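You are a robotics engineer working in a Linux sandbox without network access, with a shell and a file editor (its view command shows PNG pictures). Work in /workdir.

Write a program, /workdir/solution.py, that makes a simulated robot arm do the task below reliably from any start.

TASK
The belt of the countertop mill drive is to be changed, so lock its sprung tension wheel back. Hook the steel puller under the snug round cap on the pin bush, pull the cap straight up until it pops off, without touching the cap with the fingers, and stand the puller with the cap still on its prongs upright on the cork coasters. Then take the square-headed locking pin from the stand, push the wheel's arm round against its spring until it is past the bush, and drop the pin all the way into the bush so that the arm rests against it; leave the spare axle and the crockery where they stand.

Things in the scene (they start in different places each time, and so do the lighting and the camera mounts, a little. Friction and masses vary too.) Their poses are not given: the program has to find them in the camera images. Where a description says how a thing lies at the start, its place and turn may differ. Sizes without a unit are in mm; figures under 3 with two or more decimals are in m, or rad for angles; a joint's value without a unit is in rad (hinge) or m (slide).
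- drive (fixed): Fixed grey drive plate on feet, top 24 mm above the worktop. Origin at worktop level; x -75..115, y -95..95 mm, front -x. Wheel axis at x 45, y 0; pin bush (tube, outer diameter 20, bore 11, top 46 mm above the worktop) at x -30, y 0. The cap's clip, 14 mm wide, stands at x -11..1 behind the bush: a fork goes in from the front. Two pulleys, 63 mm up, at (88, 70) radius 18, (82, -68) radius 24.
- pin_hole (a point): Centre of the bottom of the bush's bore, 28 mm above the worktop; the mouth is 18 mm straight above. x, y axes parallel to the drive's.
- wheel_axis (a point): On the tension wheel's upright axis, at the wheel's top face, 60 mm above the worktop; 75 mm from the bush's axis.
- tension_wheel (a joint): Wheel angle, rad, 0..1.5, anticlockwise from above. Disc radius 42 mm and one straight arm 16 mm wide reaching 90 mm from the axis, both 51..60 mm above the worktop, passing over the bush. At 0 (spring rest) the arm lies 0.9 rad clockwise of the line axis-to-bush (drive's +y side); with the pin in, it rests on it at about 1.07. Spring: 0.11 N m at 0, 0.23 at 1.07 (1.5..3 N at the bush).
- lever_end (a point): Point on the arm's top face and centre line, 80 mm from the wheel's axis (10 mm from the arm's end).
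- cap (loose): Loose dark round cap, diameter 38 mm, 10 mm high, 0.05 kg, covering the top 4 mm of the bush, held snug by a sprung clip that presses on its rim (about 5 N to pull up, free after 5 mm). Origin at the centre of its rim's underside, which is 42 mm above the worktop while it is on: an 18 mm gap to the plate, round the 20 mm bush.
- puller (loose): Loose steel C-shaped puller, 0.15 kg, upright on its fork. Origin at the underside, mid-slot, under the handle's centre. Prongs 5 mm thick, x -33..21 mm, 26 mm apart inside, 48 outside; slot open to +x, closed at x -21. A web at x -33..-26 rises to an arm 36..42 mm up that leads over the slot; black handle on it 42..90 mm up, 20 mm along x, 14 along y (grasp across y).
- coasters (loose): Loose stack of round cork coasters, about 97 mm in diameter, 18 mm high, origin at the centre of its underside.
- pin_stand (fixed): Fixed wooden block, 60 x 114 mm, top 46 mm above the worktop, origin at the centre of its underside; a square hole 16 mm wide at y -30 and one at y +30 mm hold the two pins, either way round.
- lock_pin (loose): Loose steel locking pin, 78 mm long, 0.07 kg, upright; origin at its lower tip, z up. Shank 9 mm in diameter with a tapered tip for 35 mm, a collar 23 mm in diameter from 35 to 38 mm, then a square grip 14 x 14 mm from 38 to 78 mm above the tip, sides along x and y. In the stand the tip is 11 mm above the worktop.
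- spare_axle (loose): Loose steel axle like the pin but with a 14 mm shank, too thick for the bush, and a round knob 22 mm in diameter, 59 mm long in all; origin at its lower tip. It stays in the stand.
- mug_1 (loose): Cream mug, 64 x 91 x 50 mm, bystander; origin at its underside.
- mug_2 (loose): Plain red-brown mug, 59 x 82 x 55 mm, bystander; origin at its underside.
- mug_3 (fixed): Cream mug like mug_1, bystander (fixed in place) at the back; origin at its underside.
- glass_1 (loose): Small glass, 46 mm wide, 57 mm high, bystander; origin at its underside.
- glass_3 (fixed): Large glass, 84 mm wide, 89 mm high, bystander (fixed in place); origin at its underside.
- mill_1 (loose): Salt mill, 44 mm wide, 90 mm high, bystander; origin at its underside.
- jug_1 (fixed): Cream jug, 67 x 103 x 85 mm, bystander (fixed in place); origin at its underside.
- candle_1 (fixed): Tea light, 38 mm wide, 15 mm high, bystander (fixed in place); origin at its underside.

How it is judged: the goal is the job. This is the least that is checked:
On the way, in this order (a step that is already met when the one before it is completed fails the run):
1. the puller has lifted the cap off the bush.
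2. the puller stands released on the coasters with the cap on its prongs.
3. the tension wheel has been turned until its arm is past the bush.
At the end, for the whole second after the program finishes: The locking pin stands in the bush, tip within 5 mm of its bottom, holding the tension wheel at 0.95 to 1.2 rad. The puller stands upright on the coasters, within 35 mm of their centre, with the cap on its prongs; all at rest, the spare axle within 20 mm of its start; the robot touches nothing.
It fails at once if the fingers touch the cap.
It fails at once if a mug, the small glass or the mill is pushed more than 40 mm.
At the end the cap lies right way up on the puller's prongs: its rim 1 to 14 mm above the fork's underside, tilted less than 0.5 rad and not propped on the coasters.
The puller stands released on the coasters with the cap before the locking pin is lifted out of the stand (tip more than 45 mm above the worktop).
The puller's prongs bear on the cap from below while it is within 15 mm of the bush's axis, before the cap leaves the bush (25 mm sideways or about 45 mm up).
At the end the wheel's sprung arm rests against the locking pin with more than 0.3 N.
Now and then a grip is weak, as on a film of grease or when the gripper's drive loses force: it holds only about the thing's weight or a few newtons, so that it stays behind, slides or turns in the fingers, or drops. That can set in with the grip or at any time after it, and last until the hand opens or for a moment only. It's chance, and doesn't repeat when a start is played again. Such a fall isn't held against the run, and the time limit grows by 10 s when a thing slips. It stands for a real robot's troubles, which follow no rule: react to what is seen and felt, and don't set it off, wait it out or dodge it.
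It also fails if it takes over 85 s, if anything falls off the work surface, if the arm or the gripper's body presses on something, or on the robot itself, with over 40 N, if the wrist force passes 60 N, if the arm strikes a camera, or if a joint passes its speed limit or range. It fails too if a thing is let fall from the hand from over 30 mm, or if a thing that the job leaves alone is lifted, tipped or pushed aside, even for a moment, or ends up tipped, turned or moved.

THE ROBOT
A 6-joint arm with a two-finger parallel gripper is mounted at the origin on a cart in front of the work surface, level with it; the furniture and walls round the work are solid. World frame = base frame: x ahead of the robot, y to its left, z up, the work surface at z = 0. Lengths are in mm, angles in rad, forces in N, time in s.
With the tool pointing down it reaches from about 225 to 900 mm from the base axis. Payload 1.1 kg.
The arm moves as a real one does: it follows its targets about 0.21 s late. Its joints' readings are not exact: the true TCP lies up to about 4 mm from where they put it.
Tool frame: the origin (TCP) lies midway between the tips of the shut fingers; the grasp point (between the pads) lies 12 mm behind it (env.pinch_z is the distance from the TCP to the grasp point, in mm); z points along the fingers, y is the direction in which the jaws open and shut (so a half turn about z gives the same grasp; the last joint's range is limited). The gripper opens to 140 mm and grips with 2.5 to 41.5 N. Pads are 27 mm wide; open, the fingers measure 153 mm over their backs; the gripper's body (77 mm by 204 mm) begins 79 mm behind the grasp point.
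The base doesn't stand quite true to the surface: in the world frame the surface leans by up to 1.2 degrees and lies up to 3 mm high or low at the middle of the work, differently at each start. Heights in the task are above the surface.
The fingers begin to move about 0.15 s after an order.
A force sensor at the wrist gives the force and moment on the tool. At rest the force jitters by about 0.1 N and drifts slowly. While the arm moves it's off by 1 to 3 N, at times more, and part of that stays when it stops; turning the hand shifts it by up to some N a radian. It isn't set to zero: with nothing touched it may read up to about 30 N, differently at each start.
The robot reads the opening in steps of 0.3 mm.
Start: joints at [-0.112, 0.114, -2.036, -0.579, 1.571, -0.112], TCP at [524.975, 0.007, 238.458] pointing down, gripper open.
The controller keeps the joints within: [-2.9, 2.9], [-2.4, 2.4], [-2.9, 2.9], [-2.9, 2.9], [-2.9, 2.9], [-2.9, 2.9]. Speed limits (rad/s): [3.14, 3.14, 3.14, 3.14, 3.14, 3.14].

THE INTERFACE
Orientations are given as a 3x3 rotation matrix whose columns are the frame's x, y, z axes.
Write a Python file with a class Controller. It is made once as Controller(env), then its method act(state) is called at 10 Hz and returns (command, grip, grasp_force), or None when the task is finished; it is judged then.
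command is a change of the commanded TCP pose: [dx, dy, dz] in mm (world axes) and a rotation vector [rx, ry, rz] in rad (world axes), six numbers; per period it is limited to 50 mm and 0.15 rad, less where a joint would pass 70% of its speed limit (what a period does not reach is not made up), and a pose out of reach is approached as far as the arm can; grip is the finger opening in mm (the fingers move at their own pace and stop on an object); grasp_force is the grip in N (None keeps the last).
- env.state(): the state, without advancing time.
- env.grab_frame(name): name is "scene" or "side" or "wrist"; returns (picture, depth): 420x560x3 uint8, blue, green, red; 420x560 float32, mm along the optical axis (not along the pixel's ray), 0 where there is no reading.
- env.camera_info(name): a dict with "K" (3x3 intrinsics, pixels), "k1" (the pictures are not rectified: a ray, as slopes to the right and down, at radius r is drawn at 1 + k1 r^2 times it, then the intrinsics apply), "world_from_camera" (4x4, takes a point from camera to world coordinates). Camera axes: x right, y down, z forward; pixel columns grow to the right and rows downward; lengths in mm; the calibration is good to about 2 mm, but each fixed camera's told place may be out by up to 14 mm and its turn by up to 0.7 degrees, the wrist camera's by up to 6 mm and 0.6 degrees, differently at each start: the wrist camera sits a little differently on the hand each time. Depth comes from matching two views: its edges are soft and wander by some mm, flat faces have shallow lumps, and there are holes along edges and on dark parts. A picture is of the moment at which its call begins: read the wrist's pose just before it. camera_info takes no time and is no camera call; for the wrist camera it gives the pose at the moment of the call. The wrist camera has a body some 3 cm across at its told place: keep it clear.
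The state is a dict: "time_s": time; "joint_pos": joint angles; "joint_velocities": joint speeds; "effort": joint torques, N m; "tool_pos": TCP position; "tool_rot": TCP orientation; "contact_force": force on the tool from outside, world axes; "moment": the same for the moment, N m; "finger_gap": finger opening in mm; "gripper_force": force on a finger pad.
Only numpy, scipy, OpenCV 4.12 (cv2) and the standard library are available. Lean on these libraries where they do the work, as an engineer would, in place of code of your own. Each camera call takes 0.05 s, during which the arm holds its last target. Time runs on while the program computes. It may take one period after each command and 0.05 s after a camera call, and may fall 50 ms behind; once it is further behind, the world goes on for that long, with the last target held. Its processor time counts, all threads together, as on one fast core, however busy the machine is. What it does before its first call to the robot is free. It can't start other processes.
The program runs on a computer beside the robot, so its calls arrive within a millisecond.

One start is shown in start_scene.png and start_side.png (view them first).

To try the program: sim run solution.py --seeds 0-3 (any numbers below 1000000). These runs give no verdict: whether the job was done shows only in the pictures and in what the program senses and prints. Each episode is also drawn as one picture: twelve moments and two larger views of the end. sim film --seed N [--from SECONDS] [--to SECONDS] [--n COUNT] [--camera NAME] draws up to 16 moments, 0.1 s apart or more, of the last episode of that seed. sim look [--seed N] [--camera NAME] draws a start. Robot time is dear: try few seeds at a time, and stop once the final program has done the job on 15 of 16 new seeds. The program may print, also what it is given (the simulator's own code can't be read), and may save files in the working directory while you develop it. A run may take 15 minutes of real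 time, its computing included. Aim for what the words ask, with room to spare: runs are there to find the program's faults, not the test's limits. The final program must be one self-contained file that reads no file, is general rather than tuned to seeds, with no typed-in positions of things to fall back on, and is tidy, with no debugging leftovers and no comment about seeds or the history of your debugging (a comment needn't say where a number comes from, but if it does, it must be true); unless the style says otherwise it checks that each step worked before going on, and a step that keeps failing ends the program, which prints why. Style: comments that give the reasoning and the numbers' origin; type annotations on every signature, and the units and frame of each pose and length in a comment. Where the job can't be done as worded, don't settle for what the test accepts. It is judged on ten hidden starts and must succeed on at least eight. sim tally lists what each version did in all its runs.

View /workdir/start_scene.png

View /workdir/start_side.png

```bash
cd /workdir; ls -la; sim --help; sim run --help; sim look --help; sim film --help; nproc; python3 -V; python3 -c "import scipy, numpy, cv2; print(scipy.__version__, numpy.__version__, cv2.__version__)"; python3 -c "import matplotlib"
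```

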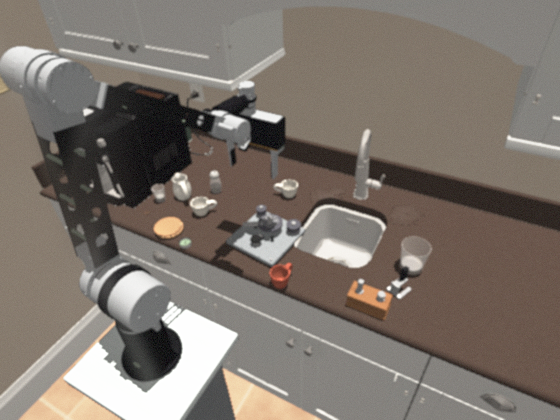

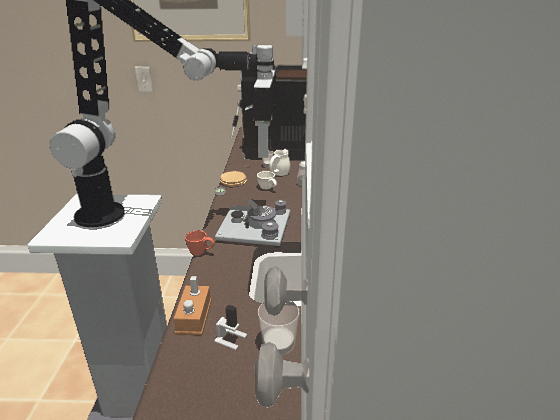

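```text
total 720
drwxr-xr-x  3 agent agent   4096 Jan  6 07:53 .
drwxr-xr-x 23 root  root    4096 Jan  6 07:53 ..
drwxr-xr-x  2 agent agent   4096 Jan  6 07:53 pics
-rw-r--r--  1 agent agent 396722 Jan  1  1970 start_scene.png
-rw-r--r--  1 agent agent 326434 Jan  1  1970 start_side.png
usage: sim [-h] {run,look,film,tally} ...

positional arguments:
  {run,look,film,tally}

options:
  -h, --help            show this help message and exit
usage: sim run [-h] [--seeds SEEDS] [--film] program

positional arguments:
  program

options:
  -h, --help     show this help message and exit
  --seeds SEEDS
  --film
usage: sim look [-h] [--seed SEED] [--camera CAMERA]

options:
  -h, --help       show this help message and exit
  --seed SEED
  --camera CAMERA
usage: sim film [-h] [--seed SEED] [--from START] [--to STOP] [--n N]
                [--camera CAMERA]

options:
  -h, --help       show this help message and exit
  --seed SEED
  --from START
  --to STOP
  --n N
  --camera CAMERA
4
Python 3.13.15
1.16.1 2.3.5 4.12.0
Traceback (most recent call last):
  File "<string>", line 1, in <module>
    import matplotlib
ModuleNotFoundError: No module named 'matplotlib'
```

```bash
cd /workdir; for s in 0 1 2 3 4 5; do sim look --seed $s; done; sim look --seed 0 --camera wrist; ls pics; sim tally
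```

```text
picture: /workdir/pics/look_1.png
picture: /workdir/pics/look_2.png
picture: /workdir/pics/look_3.png
picture: /workdir/pics/look_4.png
picture: /workdir/pics/look_5.png
picture: /workdir/pics/look_6.png
picture: /workdir/pics/look_7.png
look_1.png
look_2.png
look_3.png
look_4.png
look_5.png
look_6.png
look_7.png
no runs yet
```

```bash
cd /workdir; python3 -c "
import cv2,numpy as np
ims=[cv2.imread(f'pics/look_{i}.png') for i in range(1,8)]
print([i.shape for i in ims])
cv2.imwrite('m.png',np.vstack([np.hstack(ims[0:2]),np.hstack(ims[2:4]),np.hstack(ims[4:6])]))"
```

View /workdir/m.png

View /workdir/pics/look_7.png

```text
[(420, 560, 3), (420, 560, 3), (420, 560, 3), (420, 560, 3), (420, 560, 3), (420, 560, 3), (420, 560, 3)]
```

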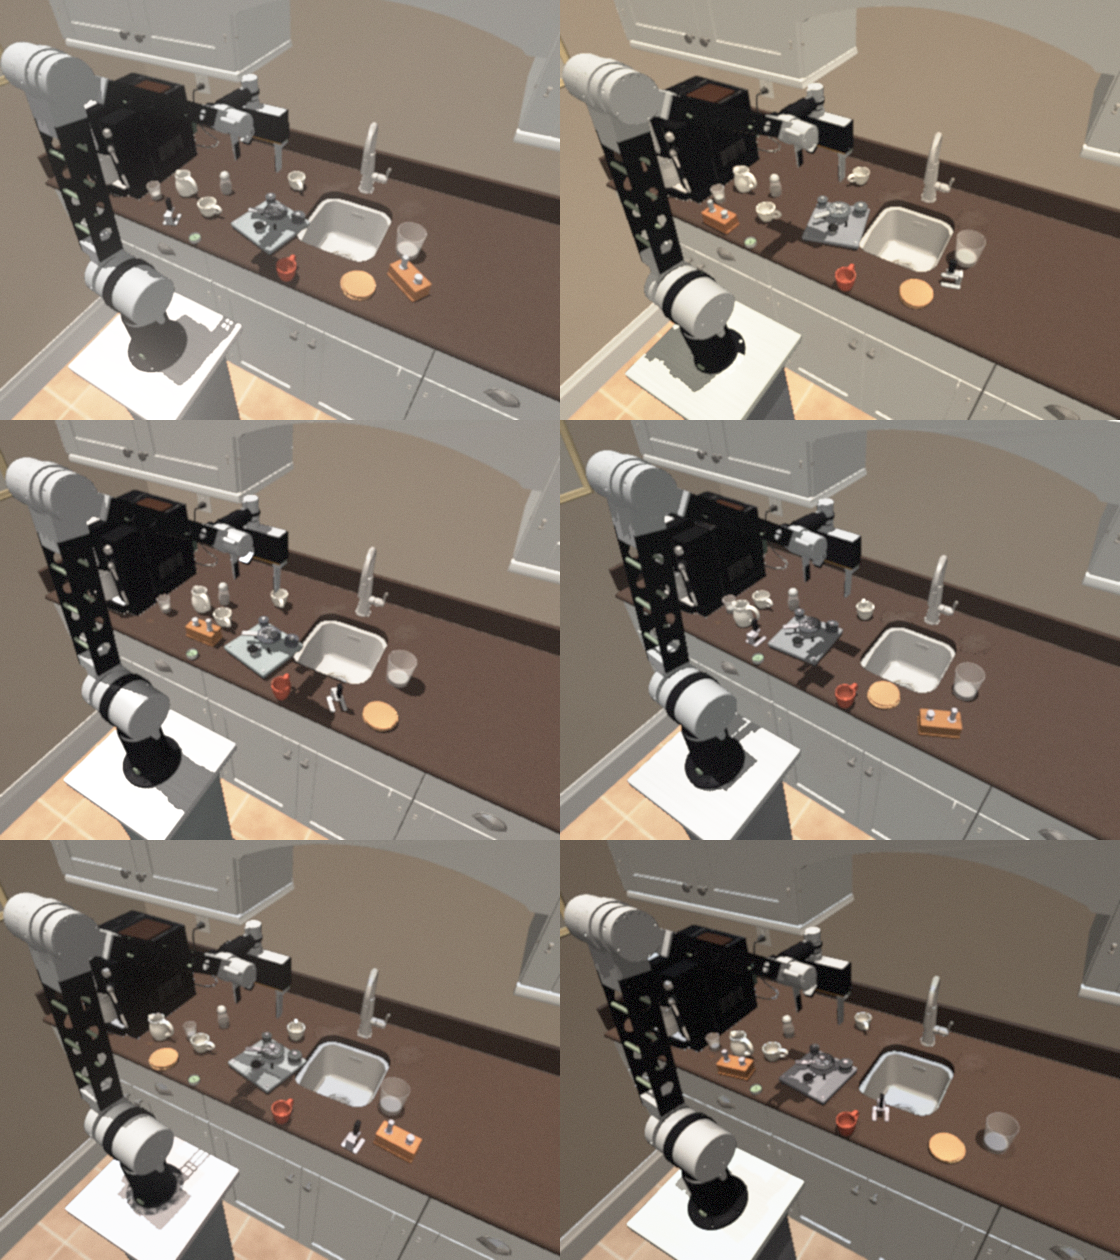

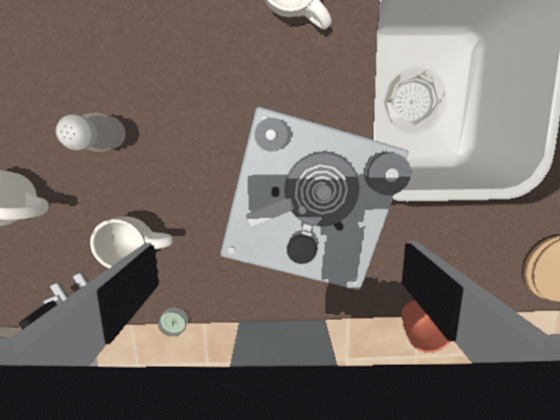

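```bash
cd /workdir; mkdir -p d; cat > probe.py <<'E'
import numpy as np, pickle, time
from scipy.spatial.transform import Rotation as Rt
class Controller:
    def __init__(s, env):
        s.env=env; s.g=s.run(); s.rec=[]
        st=env.state(); s.p=np.array(st['tool_pos']); s.R=np.array(st['tool_rot'])
        np.set_printoptions(precision=3,suppress=True)
        print(st, env.pinch_z)
        for n in ('scene','side','wrist'): print(n, env.camera_info(n))
    def snap(s,n):
        st=s.env.state(); ci=s.env.camera_info(n); im,d=s.env.grab_frame(n)
        s.rec.append(dict(n=n,st=st,ci=ci,im=im,d=d))
    def go(s,p,yaw=0):
        R=Rt.from_rotvec([0,0,yaw]).as_matrix()@s.R0
        d=np.array(p)-s.p; r=Rt.from_matrix(R@s.R.T).as_rotvec()
        n=int(max(np.linalg.norm(d)/25,np.linalg.norm(r)/.1,3))+1
        for i in range(n): yield (np.r_[d/n,r/n],140,None)
        s.p=np.array(p,float); s.R=R
        for i in range(8):
            yield (np.zeros(6),140,None)
        print(p,s.st['tool_pos'],s.st['joint_pos'],s.st['contact_force'])
    def run(s):
        s.R0=s.R.copy()
        for n in ('scene','side','wrist'): s.snap(n); yield (np.zeros(6),140,None)
        for p,y in (([380,250,240],0),([380,0,240],0),([380,-300,240],0)):
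            yield from s.go(p,y); s.snap('wrist')
        import os
        k=len(os.listdir('d'))
        pickle.dump(s.rec,open(f'd/probe_{int(s.rec[0]["ci"]["world_from_camera"][0][3]*100)}.pkl','wb'))
    def act(s,st):
        s.st=st
        return next(s.g,None)
E
sim run probe.py --seeds 0-1; ls d
```

```text
seed 0: ran (7.9 s)
  peaks (forces smoothed over 0.04 s; joint_speed as a share of its limit): {'wrist_N': 1.01, 'joint_speed': 0.19}
  printed:
    {'time_s': 0.0, 'joint_pos': array([-0.112,  0.114, -2.036, -0.578,  1.571, -0.112]), 'joint_velocities': array([ 0.001, -0.001, -0.002, -0.001, -0.001,  0.   ]), 'effort': array([ -0.143, -14.549,  11.198,  -2.155,  -0.015,   0.002]), 'tool_pos': array([524.767,   0.036, 238.307]), 'tool_rot': array([[ 1.   ,  0.   , -0.001],
           [ 0.   , -1.   ,  0.   ],
           [-0.001, -0.   , -1.   ]]), 'contact_force': array([  6.284,  12.18 , -20.408]), 'moment': array([ 0.229, -0.158, -0.022]), 'gripper_force': 0.0, 'finger_gap': 139.69500000000002} 11.5
    scene {'K': array([[391.829,   0.   , 285.216],
           [  0.   , 391.829, 208.819],
           [  0.   ,   0.   ,   1.   ]]), 'k1': -0.003997035136679672, 'world_from_camera': array([[   0.47 ,   -0.592,    0.655, -303.067],
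           [  -0.882,   -0.28 ,    0.38 , -575.708],
           [  -0.042,   -0.756,   -0.653,  921.099],
           [   0.   ,    0.   ,    0.   ,    1.   ]])}
    side {'K': array([[449.213,   0.   , 277.637],
           [  0.   , 449.213, 210.442],
           [  0.   ,   0.   ,   1.   ]]), 'k1': 0.025422811964040518, 'world_from_camera': array([[    0.999,    -0.014,    -0.03 ,   596.082],
           [    0.02 ,    -0.47 ,     0.882, -1223.957],
           [   -0.026,    -0.883,    -0.47 ,   684.172],
           [    0.   ,     0.   ,     0.   ,     1.   ]])}
    wrist {'K': array([[320.984,   0.   , 283.809],
           [  0.   , 320.984, 211.817],
           [  0.   ,   0.   ,   1.   ]]), 'k1': -0.02518786022001387, 'world_from_camera': array([[ -0.002,  -0.972,  -0.237, 593.402],
           [ -1.   ,   0.002,   0.001,  -4.141],
           [ -0.   ,   0.237,  -0.972, 410.731],
           [  0.   ,   0.   ,   0.   ,   1.   ]])}
    [380, 250, 240] [380.438 249.7   240.337] [ 0.452 -0.047 -2.198 -0.581  1.571  0.452] [  6.104  12.442 -20.772]
    [380, 0, 240] [380.195   0.297 240.112] [-0.154 -0.239 -2.354 -0.543  1.571 -0.155] [  6.059  12.586 -20.499]
    [380, -300, 240] [ 380.237 -299.702  240.206] [-0.789  0.021 -2.132 -0.582  1.571 -0.789] [  6.205  12.327 -20.477]
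seed 1: ran (7.9 s)
  peaks (forces smoothed over 0.04 s; joint_speed as a share of its limit): {'wrist_N': 0.98, 'joint_speed': 0.19}
  printed:
    {'time_s': 0.0, 'joint_pos': array([-0.112,  0.114, -2.037, -0.578,  1.571, -0.112]), 'joint_velocities': array([-0.   ,  0.   , -0.001, -0.   ,  0.002,  0.002]), 'effort': array([ -0.016, -14.306,  10.371,  -2.163,   0.003,   0.004]), 'tool_pos': array([524.211,   0.094, 237.707]), 'tool_rot': array([[ 1.   ,  0.   , -0.002],
           [ 0.   , -1.   ,  0.   ],
           [-0.002, -0.   , -1.   ]]), 'contact_force': array([  1.842, -11.539,  -5.261]), 'moment': array([-0.024,  0.08 , -0.171]), 'gripper_force': 0.0, 'finger_gap': 139.69500000000002} 11.5
    scene {'K': array([[391.829,   0.   , 285.216],
           [  0.   , 391.829, 208.819],
           [  0.   ,   0.   ,   1.   ]]), 'k1': -0.003997035136679672, 'world_from_camera': array([[   0.489,   -0.58 ,    0.651, -268.421],
           [  -0.872,   -0.314,    0.375, -543.69 ],
           [  -0.013,   -0.752,   -0.66 ,  933.175],
           [   0.   ,    0.   ,    0.   ,    1.   ]])}
    side {'K': array([[449.213,   0.   , 277.637],
           [  0.   , 449.213, 210.442],
           [  0.   ,   0.   ,   1.   ]]), 'k1': 0.025422811964040518, 'world_from_camera': array([[    0.999,    -0.007,    -0.046,   625.562],
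           [    0.036,    -0.512,     0.858, -1211.32 ],
           [   -0.03 ,    -0.859,    -0.512,   718.845],
           [    0.   ,     0.   ,     0.   ,     1.   ]])}
    wrist {'K': array([[320.984,   0.   , 283.809],
           [  0.   , 320.984, 211.817],
           [  0.   ,   0.   ,   1.   ]]), 'k1': -0.02518786022001387, 'world_from_camera': array([[ -0.002,  -0.971,  -0.238, 593.065],
           [ -1.   ,   0.002,   0.001,  -4.106],
           [ -0.   ,   0.238,  -0.971, 410.043],
           [  0.   ,   0.   ,   0.   ,   1.   ]])}
    [380, 250, 240] [380.649 249.475 240.527] [ 0.451 -0.047 -2.197 -0.579  1.571  0.451] [  1.94  -11.423  -5.34 ]
    [380, 0, 240] [380.785   0.236 240.75 ] [-0.154 -0.239 -2.351 -0.542  1.571 -0.155] [  1.764 -11.218  -5.281]
    [380, -300, 240] [ 380.786 -299.764  240.805] [-0.788  0.021 -2.13  -0.58   1.571 -0.789] [  1.832 -11.117  -5.291]
seed 0 drawn, picture: /workdir/pics/film_2_0.png
seed 1 drawn, picture: /workdir/pics/film_2_1.png
2 run
probe_-26842.pkl
probe_-30306.pkl
```

```bash
cd /workdir; cat > v.py <<'E'
import pickle,cv2,numpy as np,sys
r=pickle.load(open(sys.argv[1],'rb'))
def cloud(f):
    K=f['ci']['K'];k1=f['ci']['k1'];T=f['ci']['world_from_camera']
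    u,v=np.meshgrid(np.arange(560),np.arange(420))
    x=(u-K[0,2])/K[0,0];y=(v-K[1,2])/K[1,1];a,b=x,y
    for i in range(5): s=1+k1*(a*a+b*b);a=x/s;b=y/s
    d=f['d'];P=np.dstack([a*d,b*d,d])@T[:3,:3].T+T[:3,3];return P
rows=[]
for f in r:
    if f['n']=='side':continue
    P=cloud(f);z=np.clip((P[...,2]+20)/120*255,0,255).astype(np.uint8)
    c=cv2.applyColorMap(z,cv2.COLORMAP_TURBO);c[f['d']==0]=0
    rows.append(np.hstack([f['im'],c]))
cv2.imwrite('m.png',np.vstack(rows))
E
python3 v.py d/probe_-30306.pkl
```

View /workdir/m.png

View /workdir/pics/film_2_0.png

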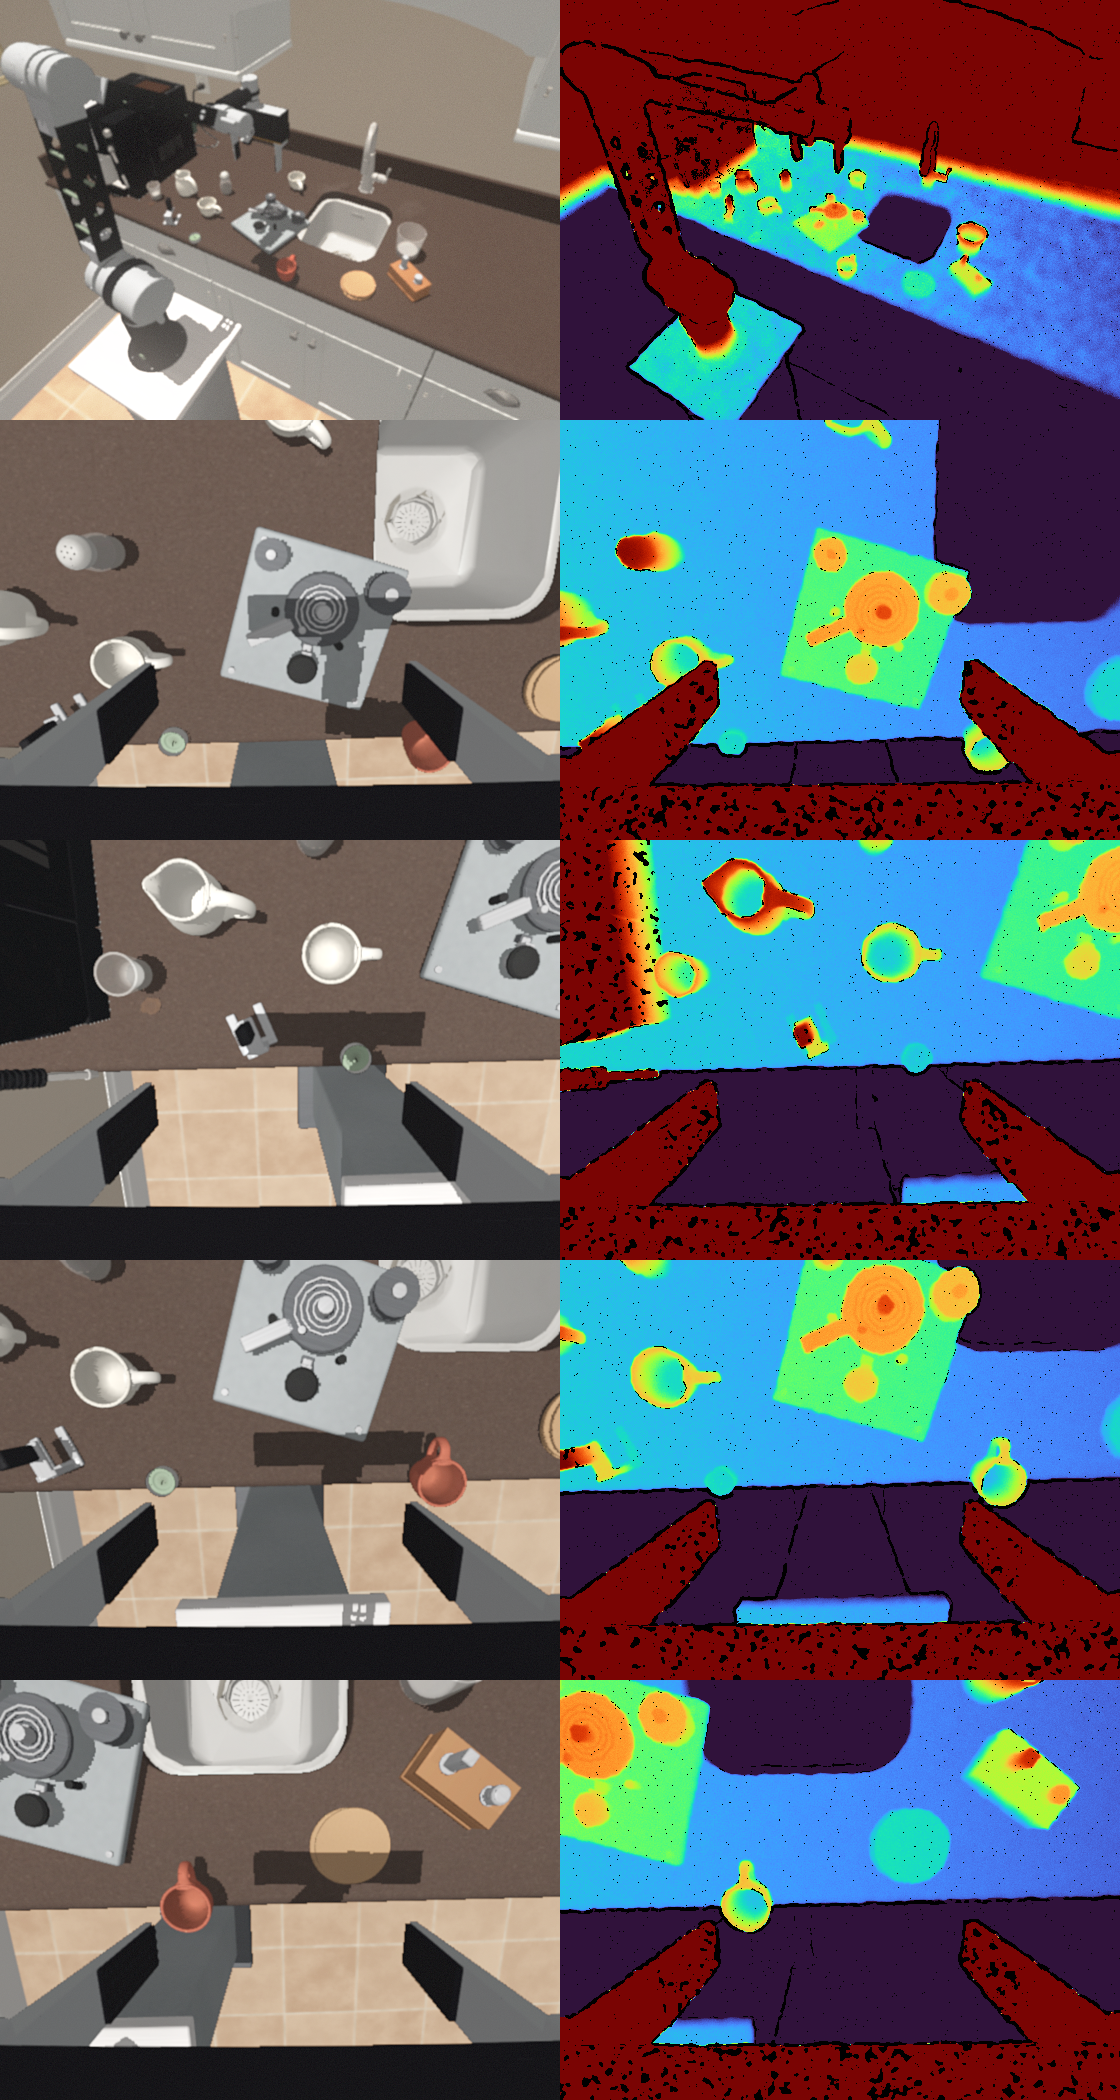

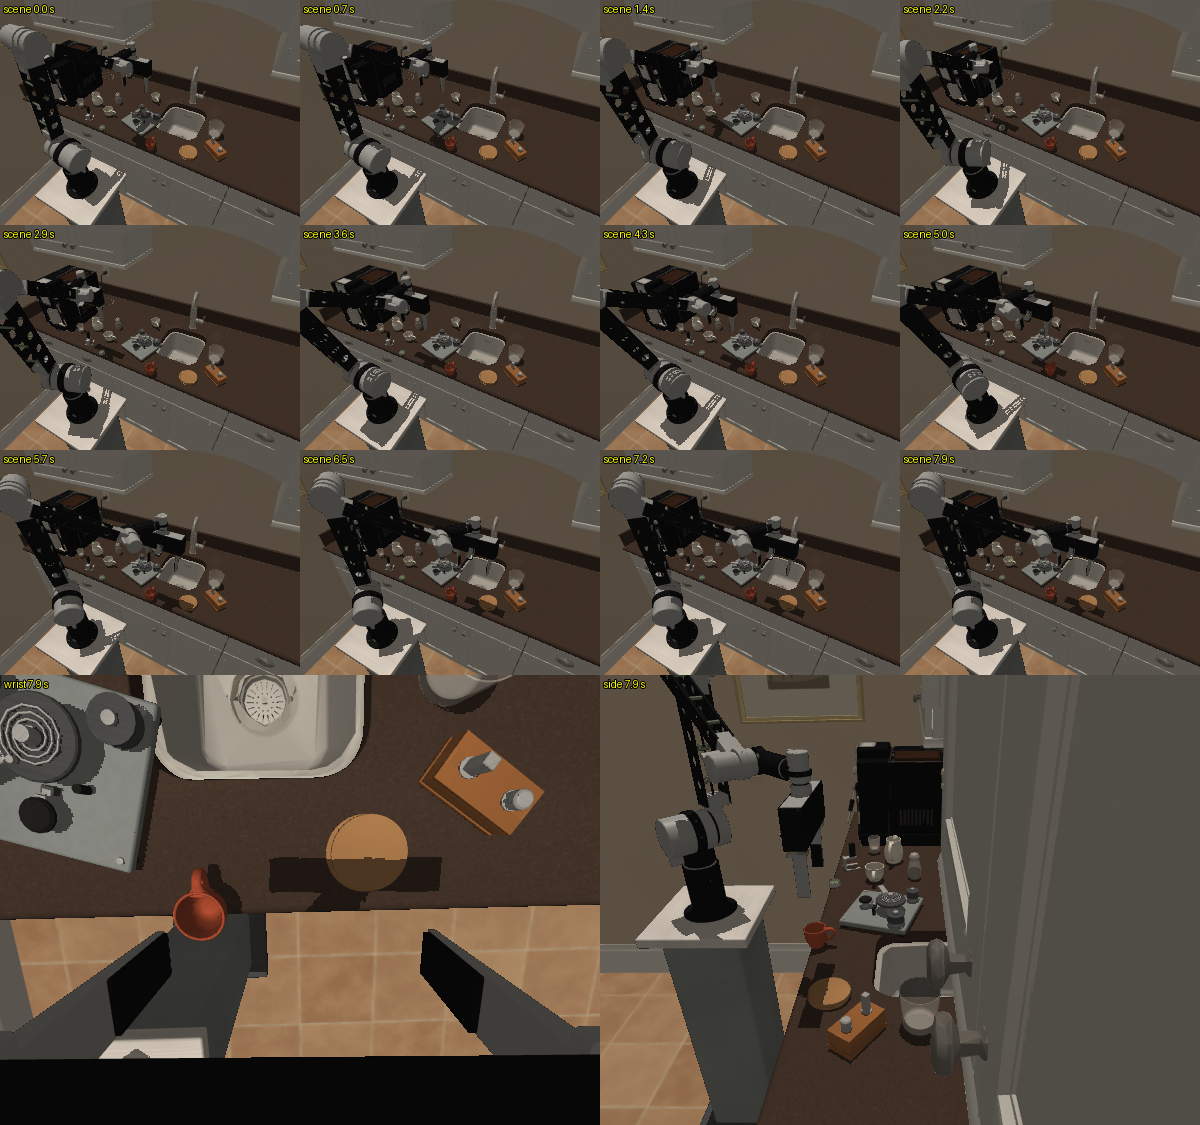

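```bash
cd /workdir; cat > t.py <<'E'
import pickle,cv2,numpy as np,glob
np.set_printoptions(precision=2,suppress=True,linewidth=200)
rows=[]
for fn in sorted(glob.glob('d/probe*')):
    r=pickle.load(open(fn,'rb'));f=r[2]
    K=f['ci']['K'];k1=f['ci']['k1'];T=f['ci']['world_from_camera']
    W=np.eye(4);W[:3,:3]=f['st']['tool_rot'];W[:3,3]=f['st']['tool_pos']
    TC=np.linalg.inv(W)@T;print(TC)
    u,v=np.meshgrid(np.arange(560),np.arange(420))
    x=(u-K[0,2])/K[0,0];y=(v-K[1,2])/K[1,1];a,b=x,y
    for i in range(5): s=1+k1*(a*a+b*b);a=x/s;b=y/s
    d=f['d'];P=np.dstack([a*d,b*d,d])@TC[:3,:3].T+TC[:3,3]
    m=(d>0)&(P[...,2]<30);Q=P[m]
    im=np.full((600,1680,3),255,np.uint8);g=f['im'][m]
    for q,c in zip(Q,g):
        cv2.circle(im,(int(500+q[1]*4),int(480+q[2]*4)),0,[int(i) for i in c]);
        if abs(q[1])>50: cv2.circle(im,(int(1300+q[0]*4),int(480+q[2]*4)),0,(255,0,0) if q[1]>0 else (0,0,255))
    cv2.line(im,(0,480),(1680,480),(0,200,0));
    for xx in (220,780,1300-54,1354):cv2.line(im,(xx,0),(xx,600),(0,200,0))
    rows+= [cv2.resize(f['im'][220:400],None,fx=3,fy=3,interpolation=cv2.INTER_CUBIC),im[80:540]]
cv2.imwrite('m.png',np.vstack(rows))
E
python3 t.py; for s in $(seq 6 17); do sim look --seed $s >/dev/null; done; python3 -c "
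import cv2,numpy as np
ims=[cv2.resize(cv2.imread(f'pics/look_{i}.png')[130:350,90:500],None,fx=1.4,fy=1.4,interpolation=cv2.INTER_CUBIC) for i in range(8,20)]
cv2.imwrite('m2.png',np.vstack([np.hstack(ims[i:i+3]) for i in range(0,12,3)]))"
```

View /workdir/m.png

View /workdir/m2.png

```text
[[  -0.     -0.97   -0.24   68.47]
 [   1.     -0.     -0.      4.16]
 [  -0.     -0.24    0.97 -172.49]
 [   0.      0.      0.      1.  ]]
[[  -0.     -0.97   -0.24   68.47]
 [   1.     -0.     -0.      4.16]
 [  -0.     -0.24    0.97 -172.49]
 [   0.      0.      0.      1.  ]]
```

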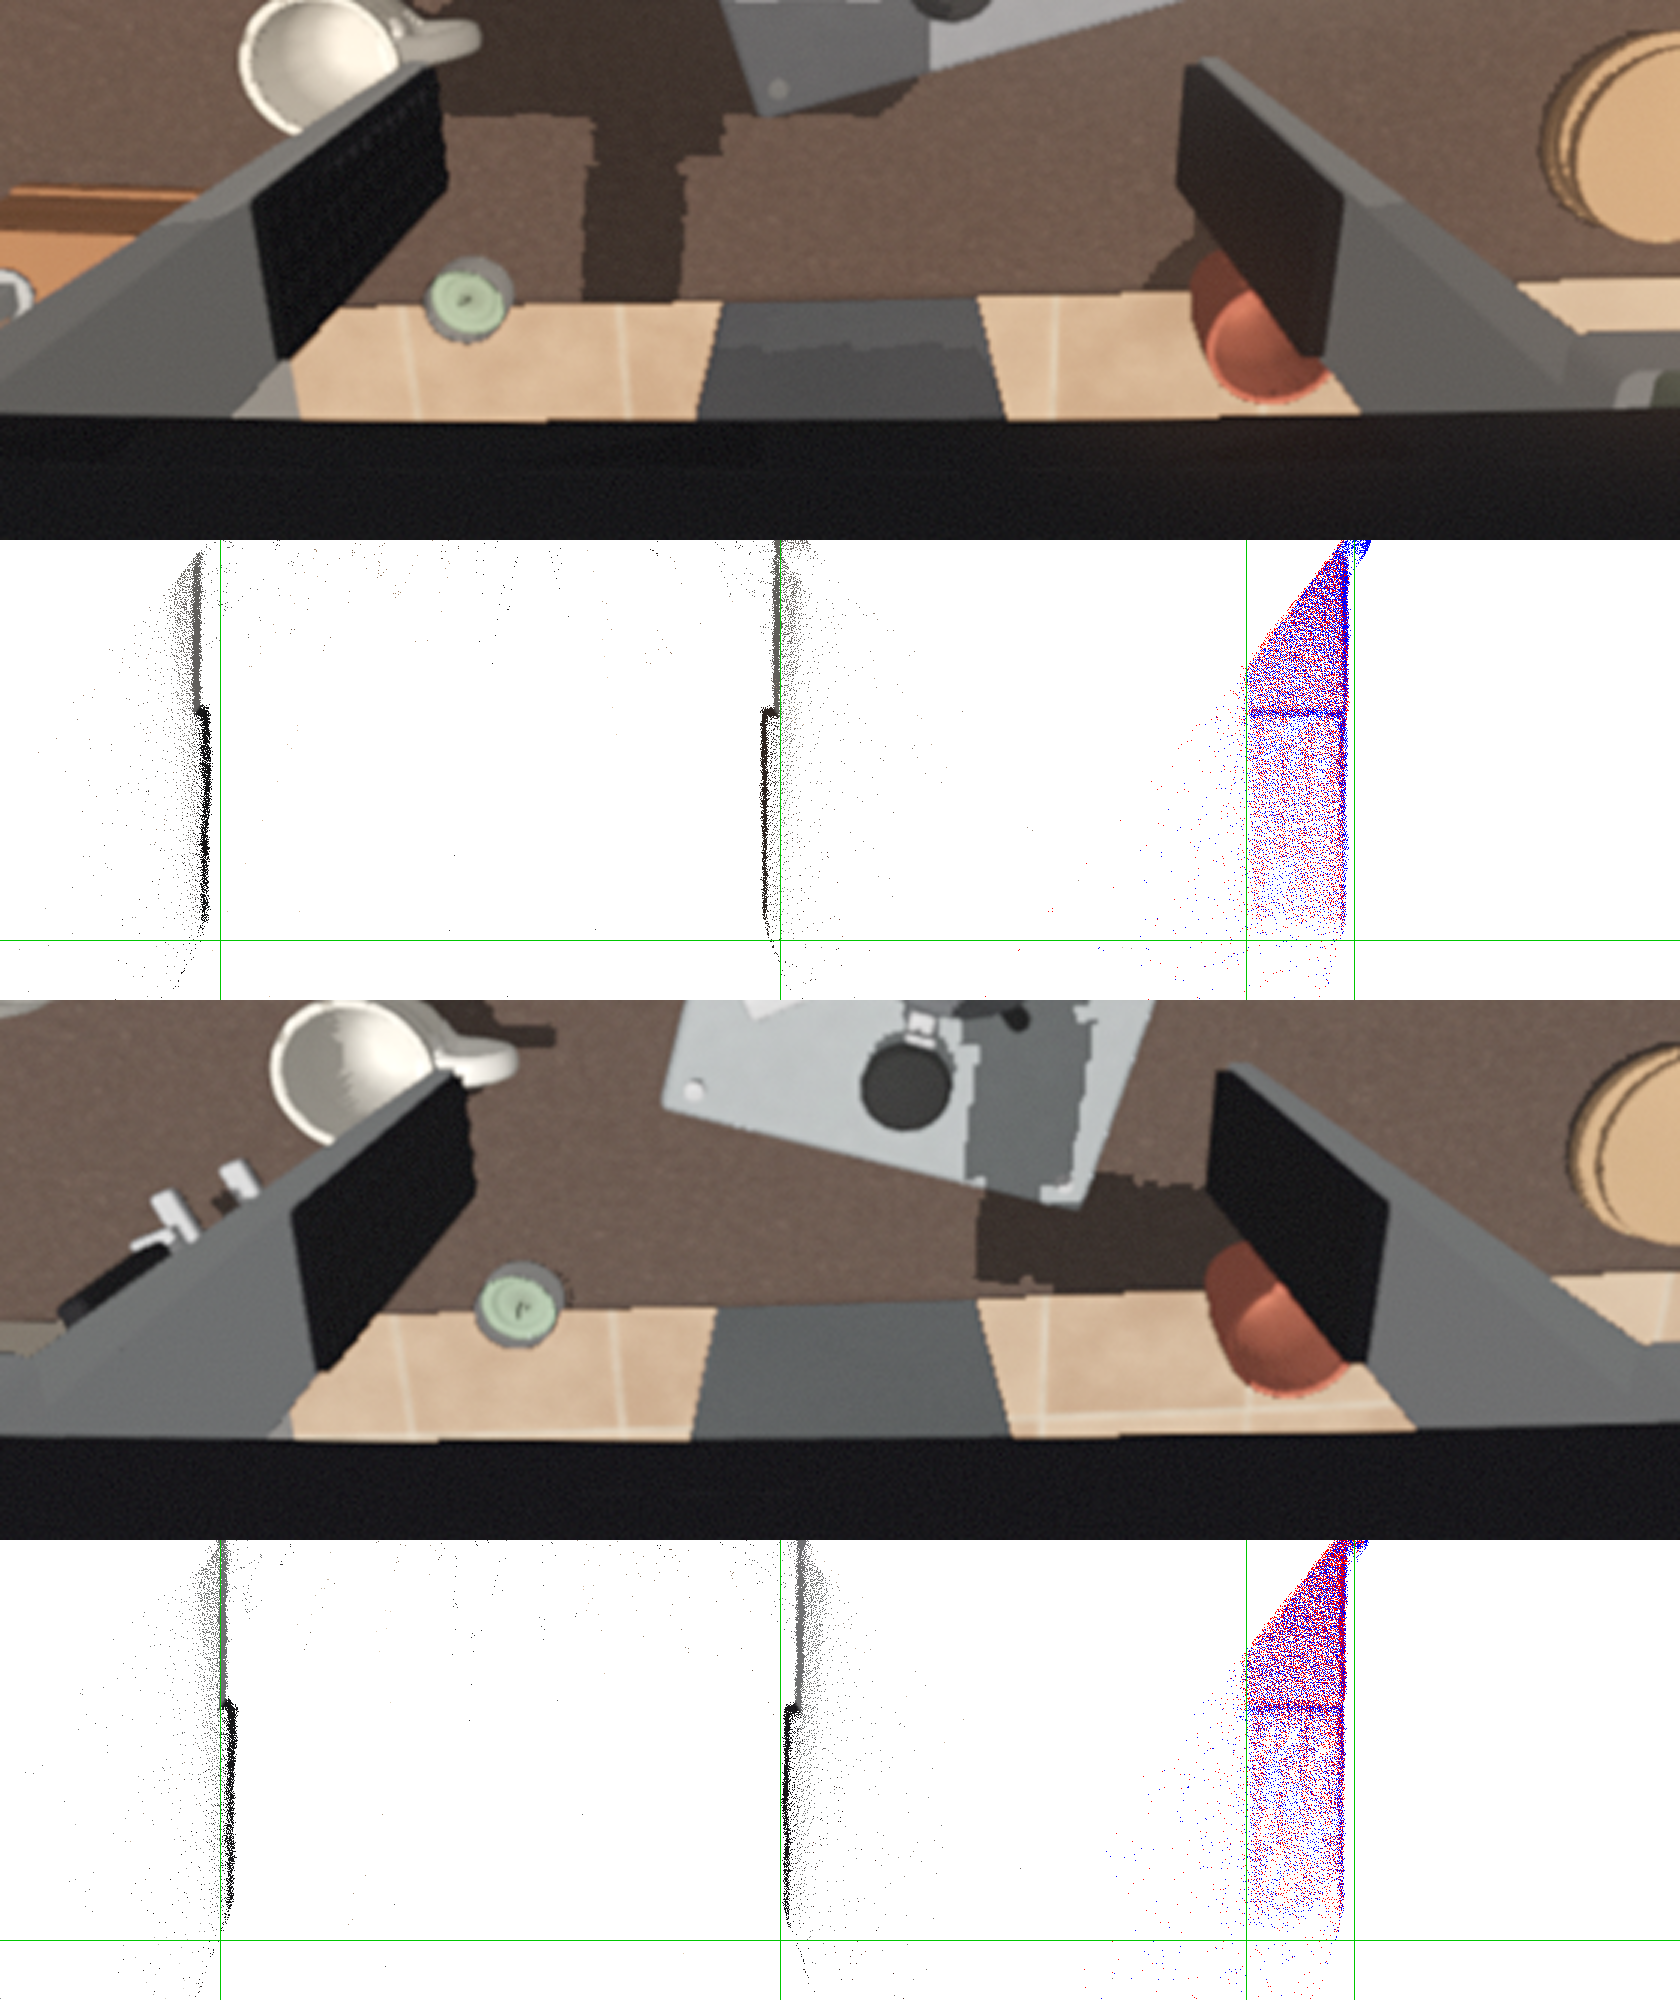

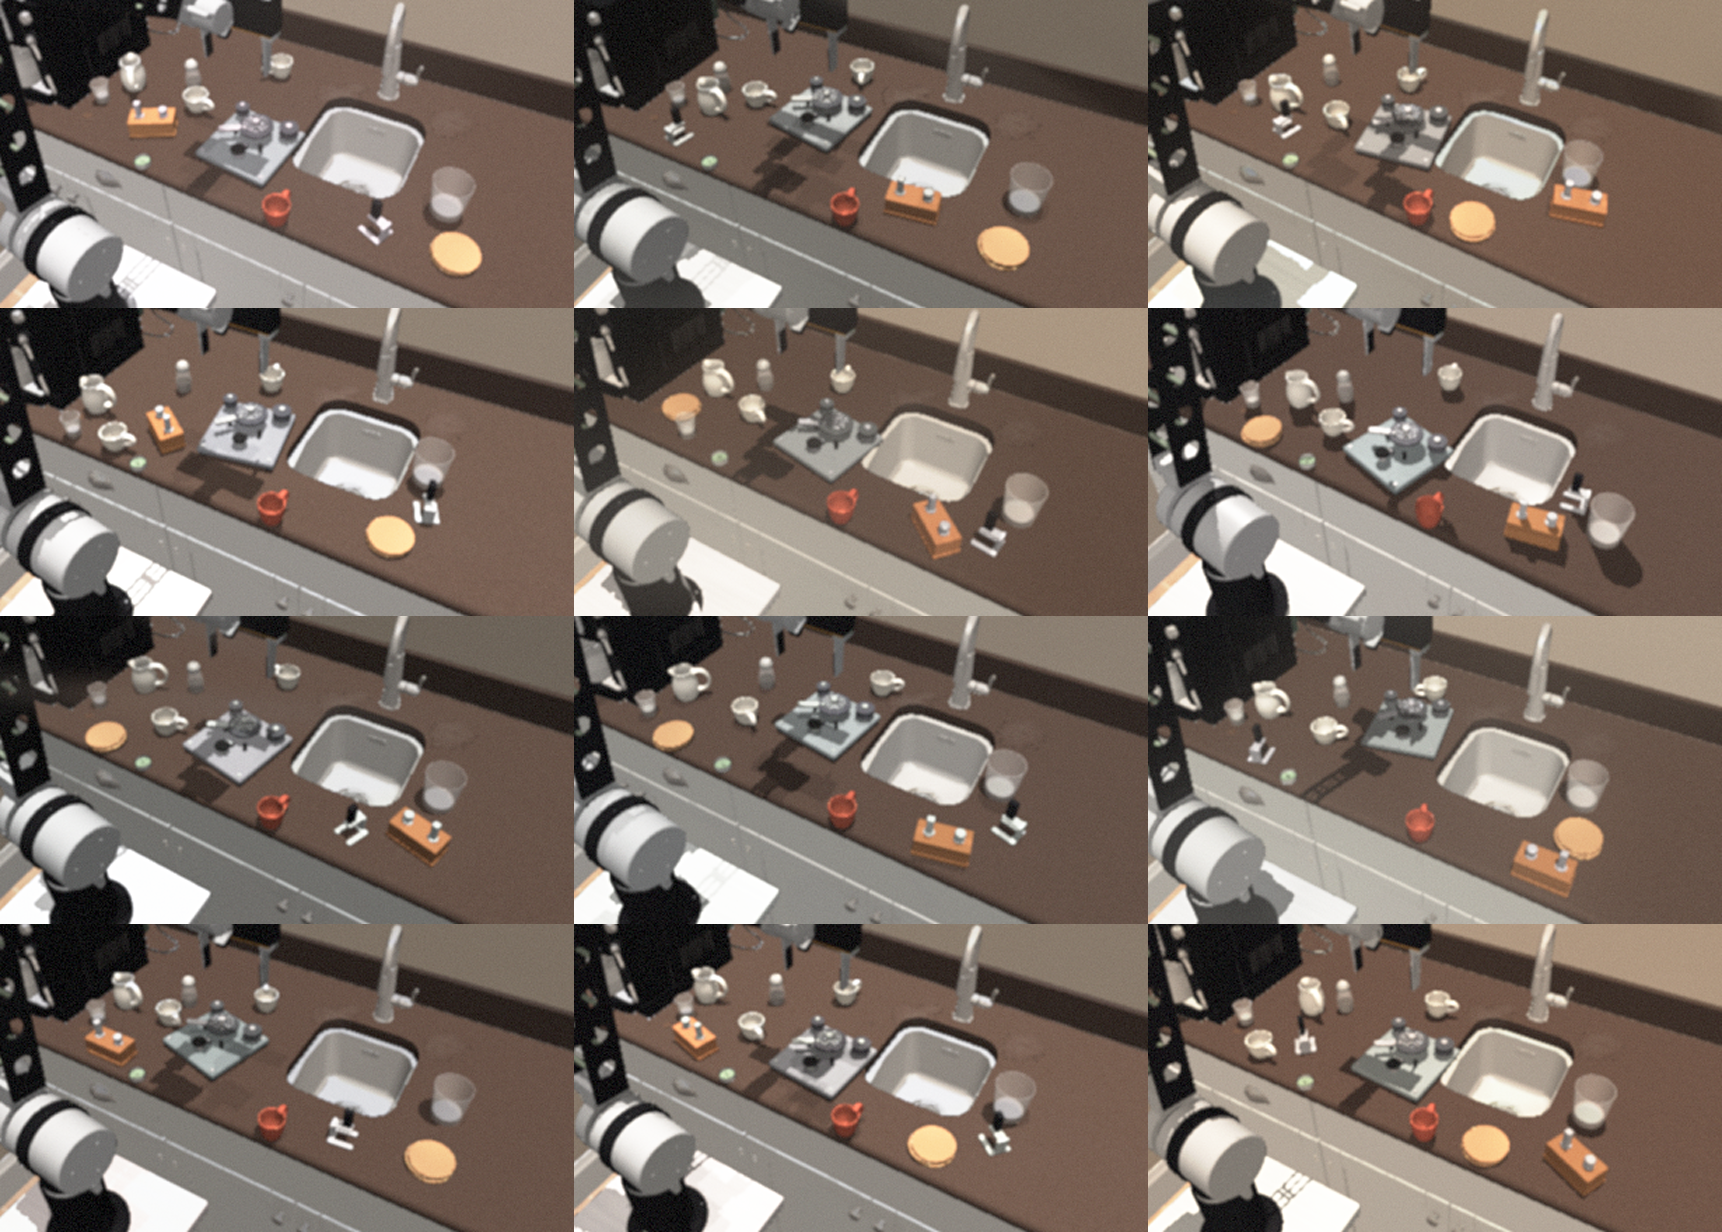

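```bash
cd /workdir; cat > probe2.py <<'E'
import numpy as np, pickle, cv2
from scipy import ndimage
from scipy.spatial.transform import Rotation as Rt
def cloud(f):
    K=f['ci']['K'];k1=f['ci']['k1'];T=f['ci']['world_from_camera']
    u,v=np.meshgrid(np.arange(560),np.arange(420))
    x=(u-K[0,2])/K[0,0];y=(v-K[1,2])/K[1,1];a,b=x,y
    for i in range(3): s=1+k1*(a*a+b*b);a=x/s;b=y/s
    d=f['d'];P=(np.dstack([a*d,b*d,d])@T[:3,:3].T+T[:3,3])[d>0]; c=f['im'][d>0]
    Q=P[np.abs(P[:,2])<25][::10];w=np.array([0,0,np.median(Q[:,2])]);A=np.c_[Q[:,:2],np.ones(len(Q))]
    for t in (12,8,5,3,2,2):
        m=np.abs(A@w-Q[:,2])<t;w=np.linalg.lstsq(A[m],Q[m,2],rcond=None)[0]
    P[:,2]-=P[:,:2]@w[:2]+w[2]
    return P,c
def hmap(fs):
    H=np.full((300,600),-50.,np.float32)
    for f in fs:
        P,c=cloud(f);i=((P[:,0]-250)/2).astype(int);j=((P[:,1]+650)/2).astype(int)
        m=(i>=0)&(i<300)&(j>=0)&(j<600)&(P[:,2]<150)
        np.maximum.at(H,(i[m],j[m]),P[m,2])
    return H
def blobs(H,lo,hi):
    L,n=ndimage.label((H>lo)&(H<hi));out=[]
    for k,sl in enumerate(ndimage.find_objects(L)):
        ij=np.argwhere(L[sl]==k+1)+[sl[0].start,sl[1].start]
        if len(ij)>15:
            r=cv2.minAreaRect((ij*2+[251,-649]).astype(np.float32));out.append((np.array(r[0]),sorted(r[1]),len(ij)*4,np.median(H[ij[:,0],ij[:,1]])))
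    return out
class Controller:
    def __init__(s, env):
        s.env=env; s.g=s.run(); s.rec=[]
        st=env.state(); s.p=np.array(st['tool_pos']); s.R=np.array(st['tool_rot']);s.gap=140
        np.set_printoptions(precision=3,suppress=True)
    def snap(s,n):
        st=s.env.state(); ci=s.env.camera_info(n); im,d=s.env.grab_frame(n)
        s.rec.append(dict(n=n,st=st,ci=ci,im=im,d=d))
    def go(s,p,yaw=0):
        R=Rt.from_rotvec([0,0,yaw]).as_matrix()@s.R0
        d=np.array(p)-s.p; r=Rt.from_matrix(R@s.R.T).as_rotvec()
        n=int(max(np.linalg.norm(d)/35,np.linalg.norm(r)/.1,3))+1
        for i in range(n): yield (np.r_[d/n,r/n],s.gap,None)
        s.p=np.array(p,float); s.R=R
        for i in range(5):
            yield (np.zeros(6),s.gap,None)
    def run(s):
        s.R0=s.R.copy()
        s.snap('wrist'); s.snap('scene')
        for p in ([420,220,240],[400,-330,240]):
            yield from s.go(p); s.snap('wrist')
        H=hmap([f for f in s.rec if f['n']=='wrist'])
        t=[b[0] for b in blobs(H,78,200) if b[1][1]<32 and b[3]<95 and b[1][0]>9]
        t+=[b[0]-[30,0] for b in blobs(H,20,29) if b[2]>12000]
        print(t)
        for p in sorted(t,key=lambda p:p[1]):
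            if p[1]>350: continue
            s.gap=60
            yield from s.go([p[0]-10,p[1],125]); s.snap('wrist')
        pickle.dump(s.rec,open(f'd/p2_{int(s.rec[1]["ci"]["world_from_camera"][0][3]*100)}.pkl','wb'))
    def act(s,st):
        s.st=st
        return next(s.g,None)
E
sim run probe2.py --seeds 6,11,15,16; ls d
```

```text
seed 6: ran (9.97 s, 0.07 s of it while the program computed)
  peaks (forces smoothed over 0.04 s; joint_speed as a share of its limit): {'wrist_N': 1.45, 'joint_speed': 0.26}
  printed:
    [array([ 423.1, -373.7]), array([439.4, 248.2]), array([638., 228.]), array([475.809, -29.596])]
seed 11: ran (8.73 s, 0.08 s of it while the program computed)
  peaks (forces smoothed over 0.04 s; joint_speed as a share of its limit): {'wrist_N': 1.41, 'joint_speed': 0.26}
  printed:
    [array([ 426., -364.]), array([ 555., -437.]), array([449.623, -28.321])]
seed 15: ran (10.05 s, 0.05 s of it while the program computed)
  peaks (forces smoothed over 0.04 s; joint_speed as a share of its limit): {'wrist_N': 1.42, 'joint_speed': 0.28}
  printed:
    [array([381., 319.]), array([ 417., -323.]), array([641.6, 236.8]), array([502.783,  80.972])]
seed 16: ran (10.68 s, 0.08 s of it while the program computed)
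  peaks (forces smoothed over 0.04 s; joint_speed as a share of its limit): {'wrist_N': 1.5, 'joint_speed': 0.26}
  printed:
    [array([385., 261.]), array([ 485.5, -462.5]), array([644., 217.]), array([474.294, -23.176])]
seed 6 drawn, picture: /workdir/pics/film_6_6.png
seed 11 drawn, picture: /workdir/pics/film_6_11.png
seed 15 drawn, picture: /workdir/pics/film_6_15.png
seed 16 drawn, picture: /workdir/pics/film_6_16.png
4 run
p2_-27016.pkl
p2_-30158.pkl
p2_-32480.pkl
p2_-32787.pkl
probe_-26842.pkl
probe_-30306.pkl
```

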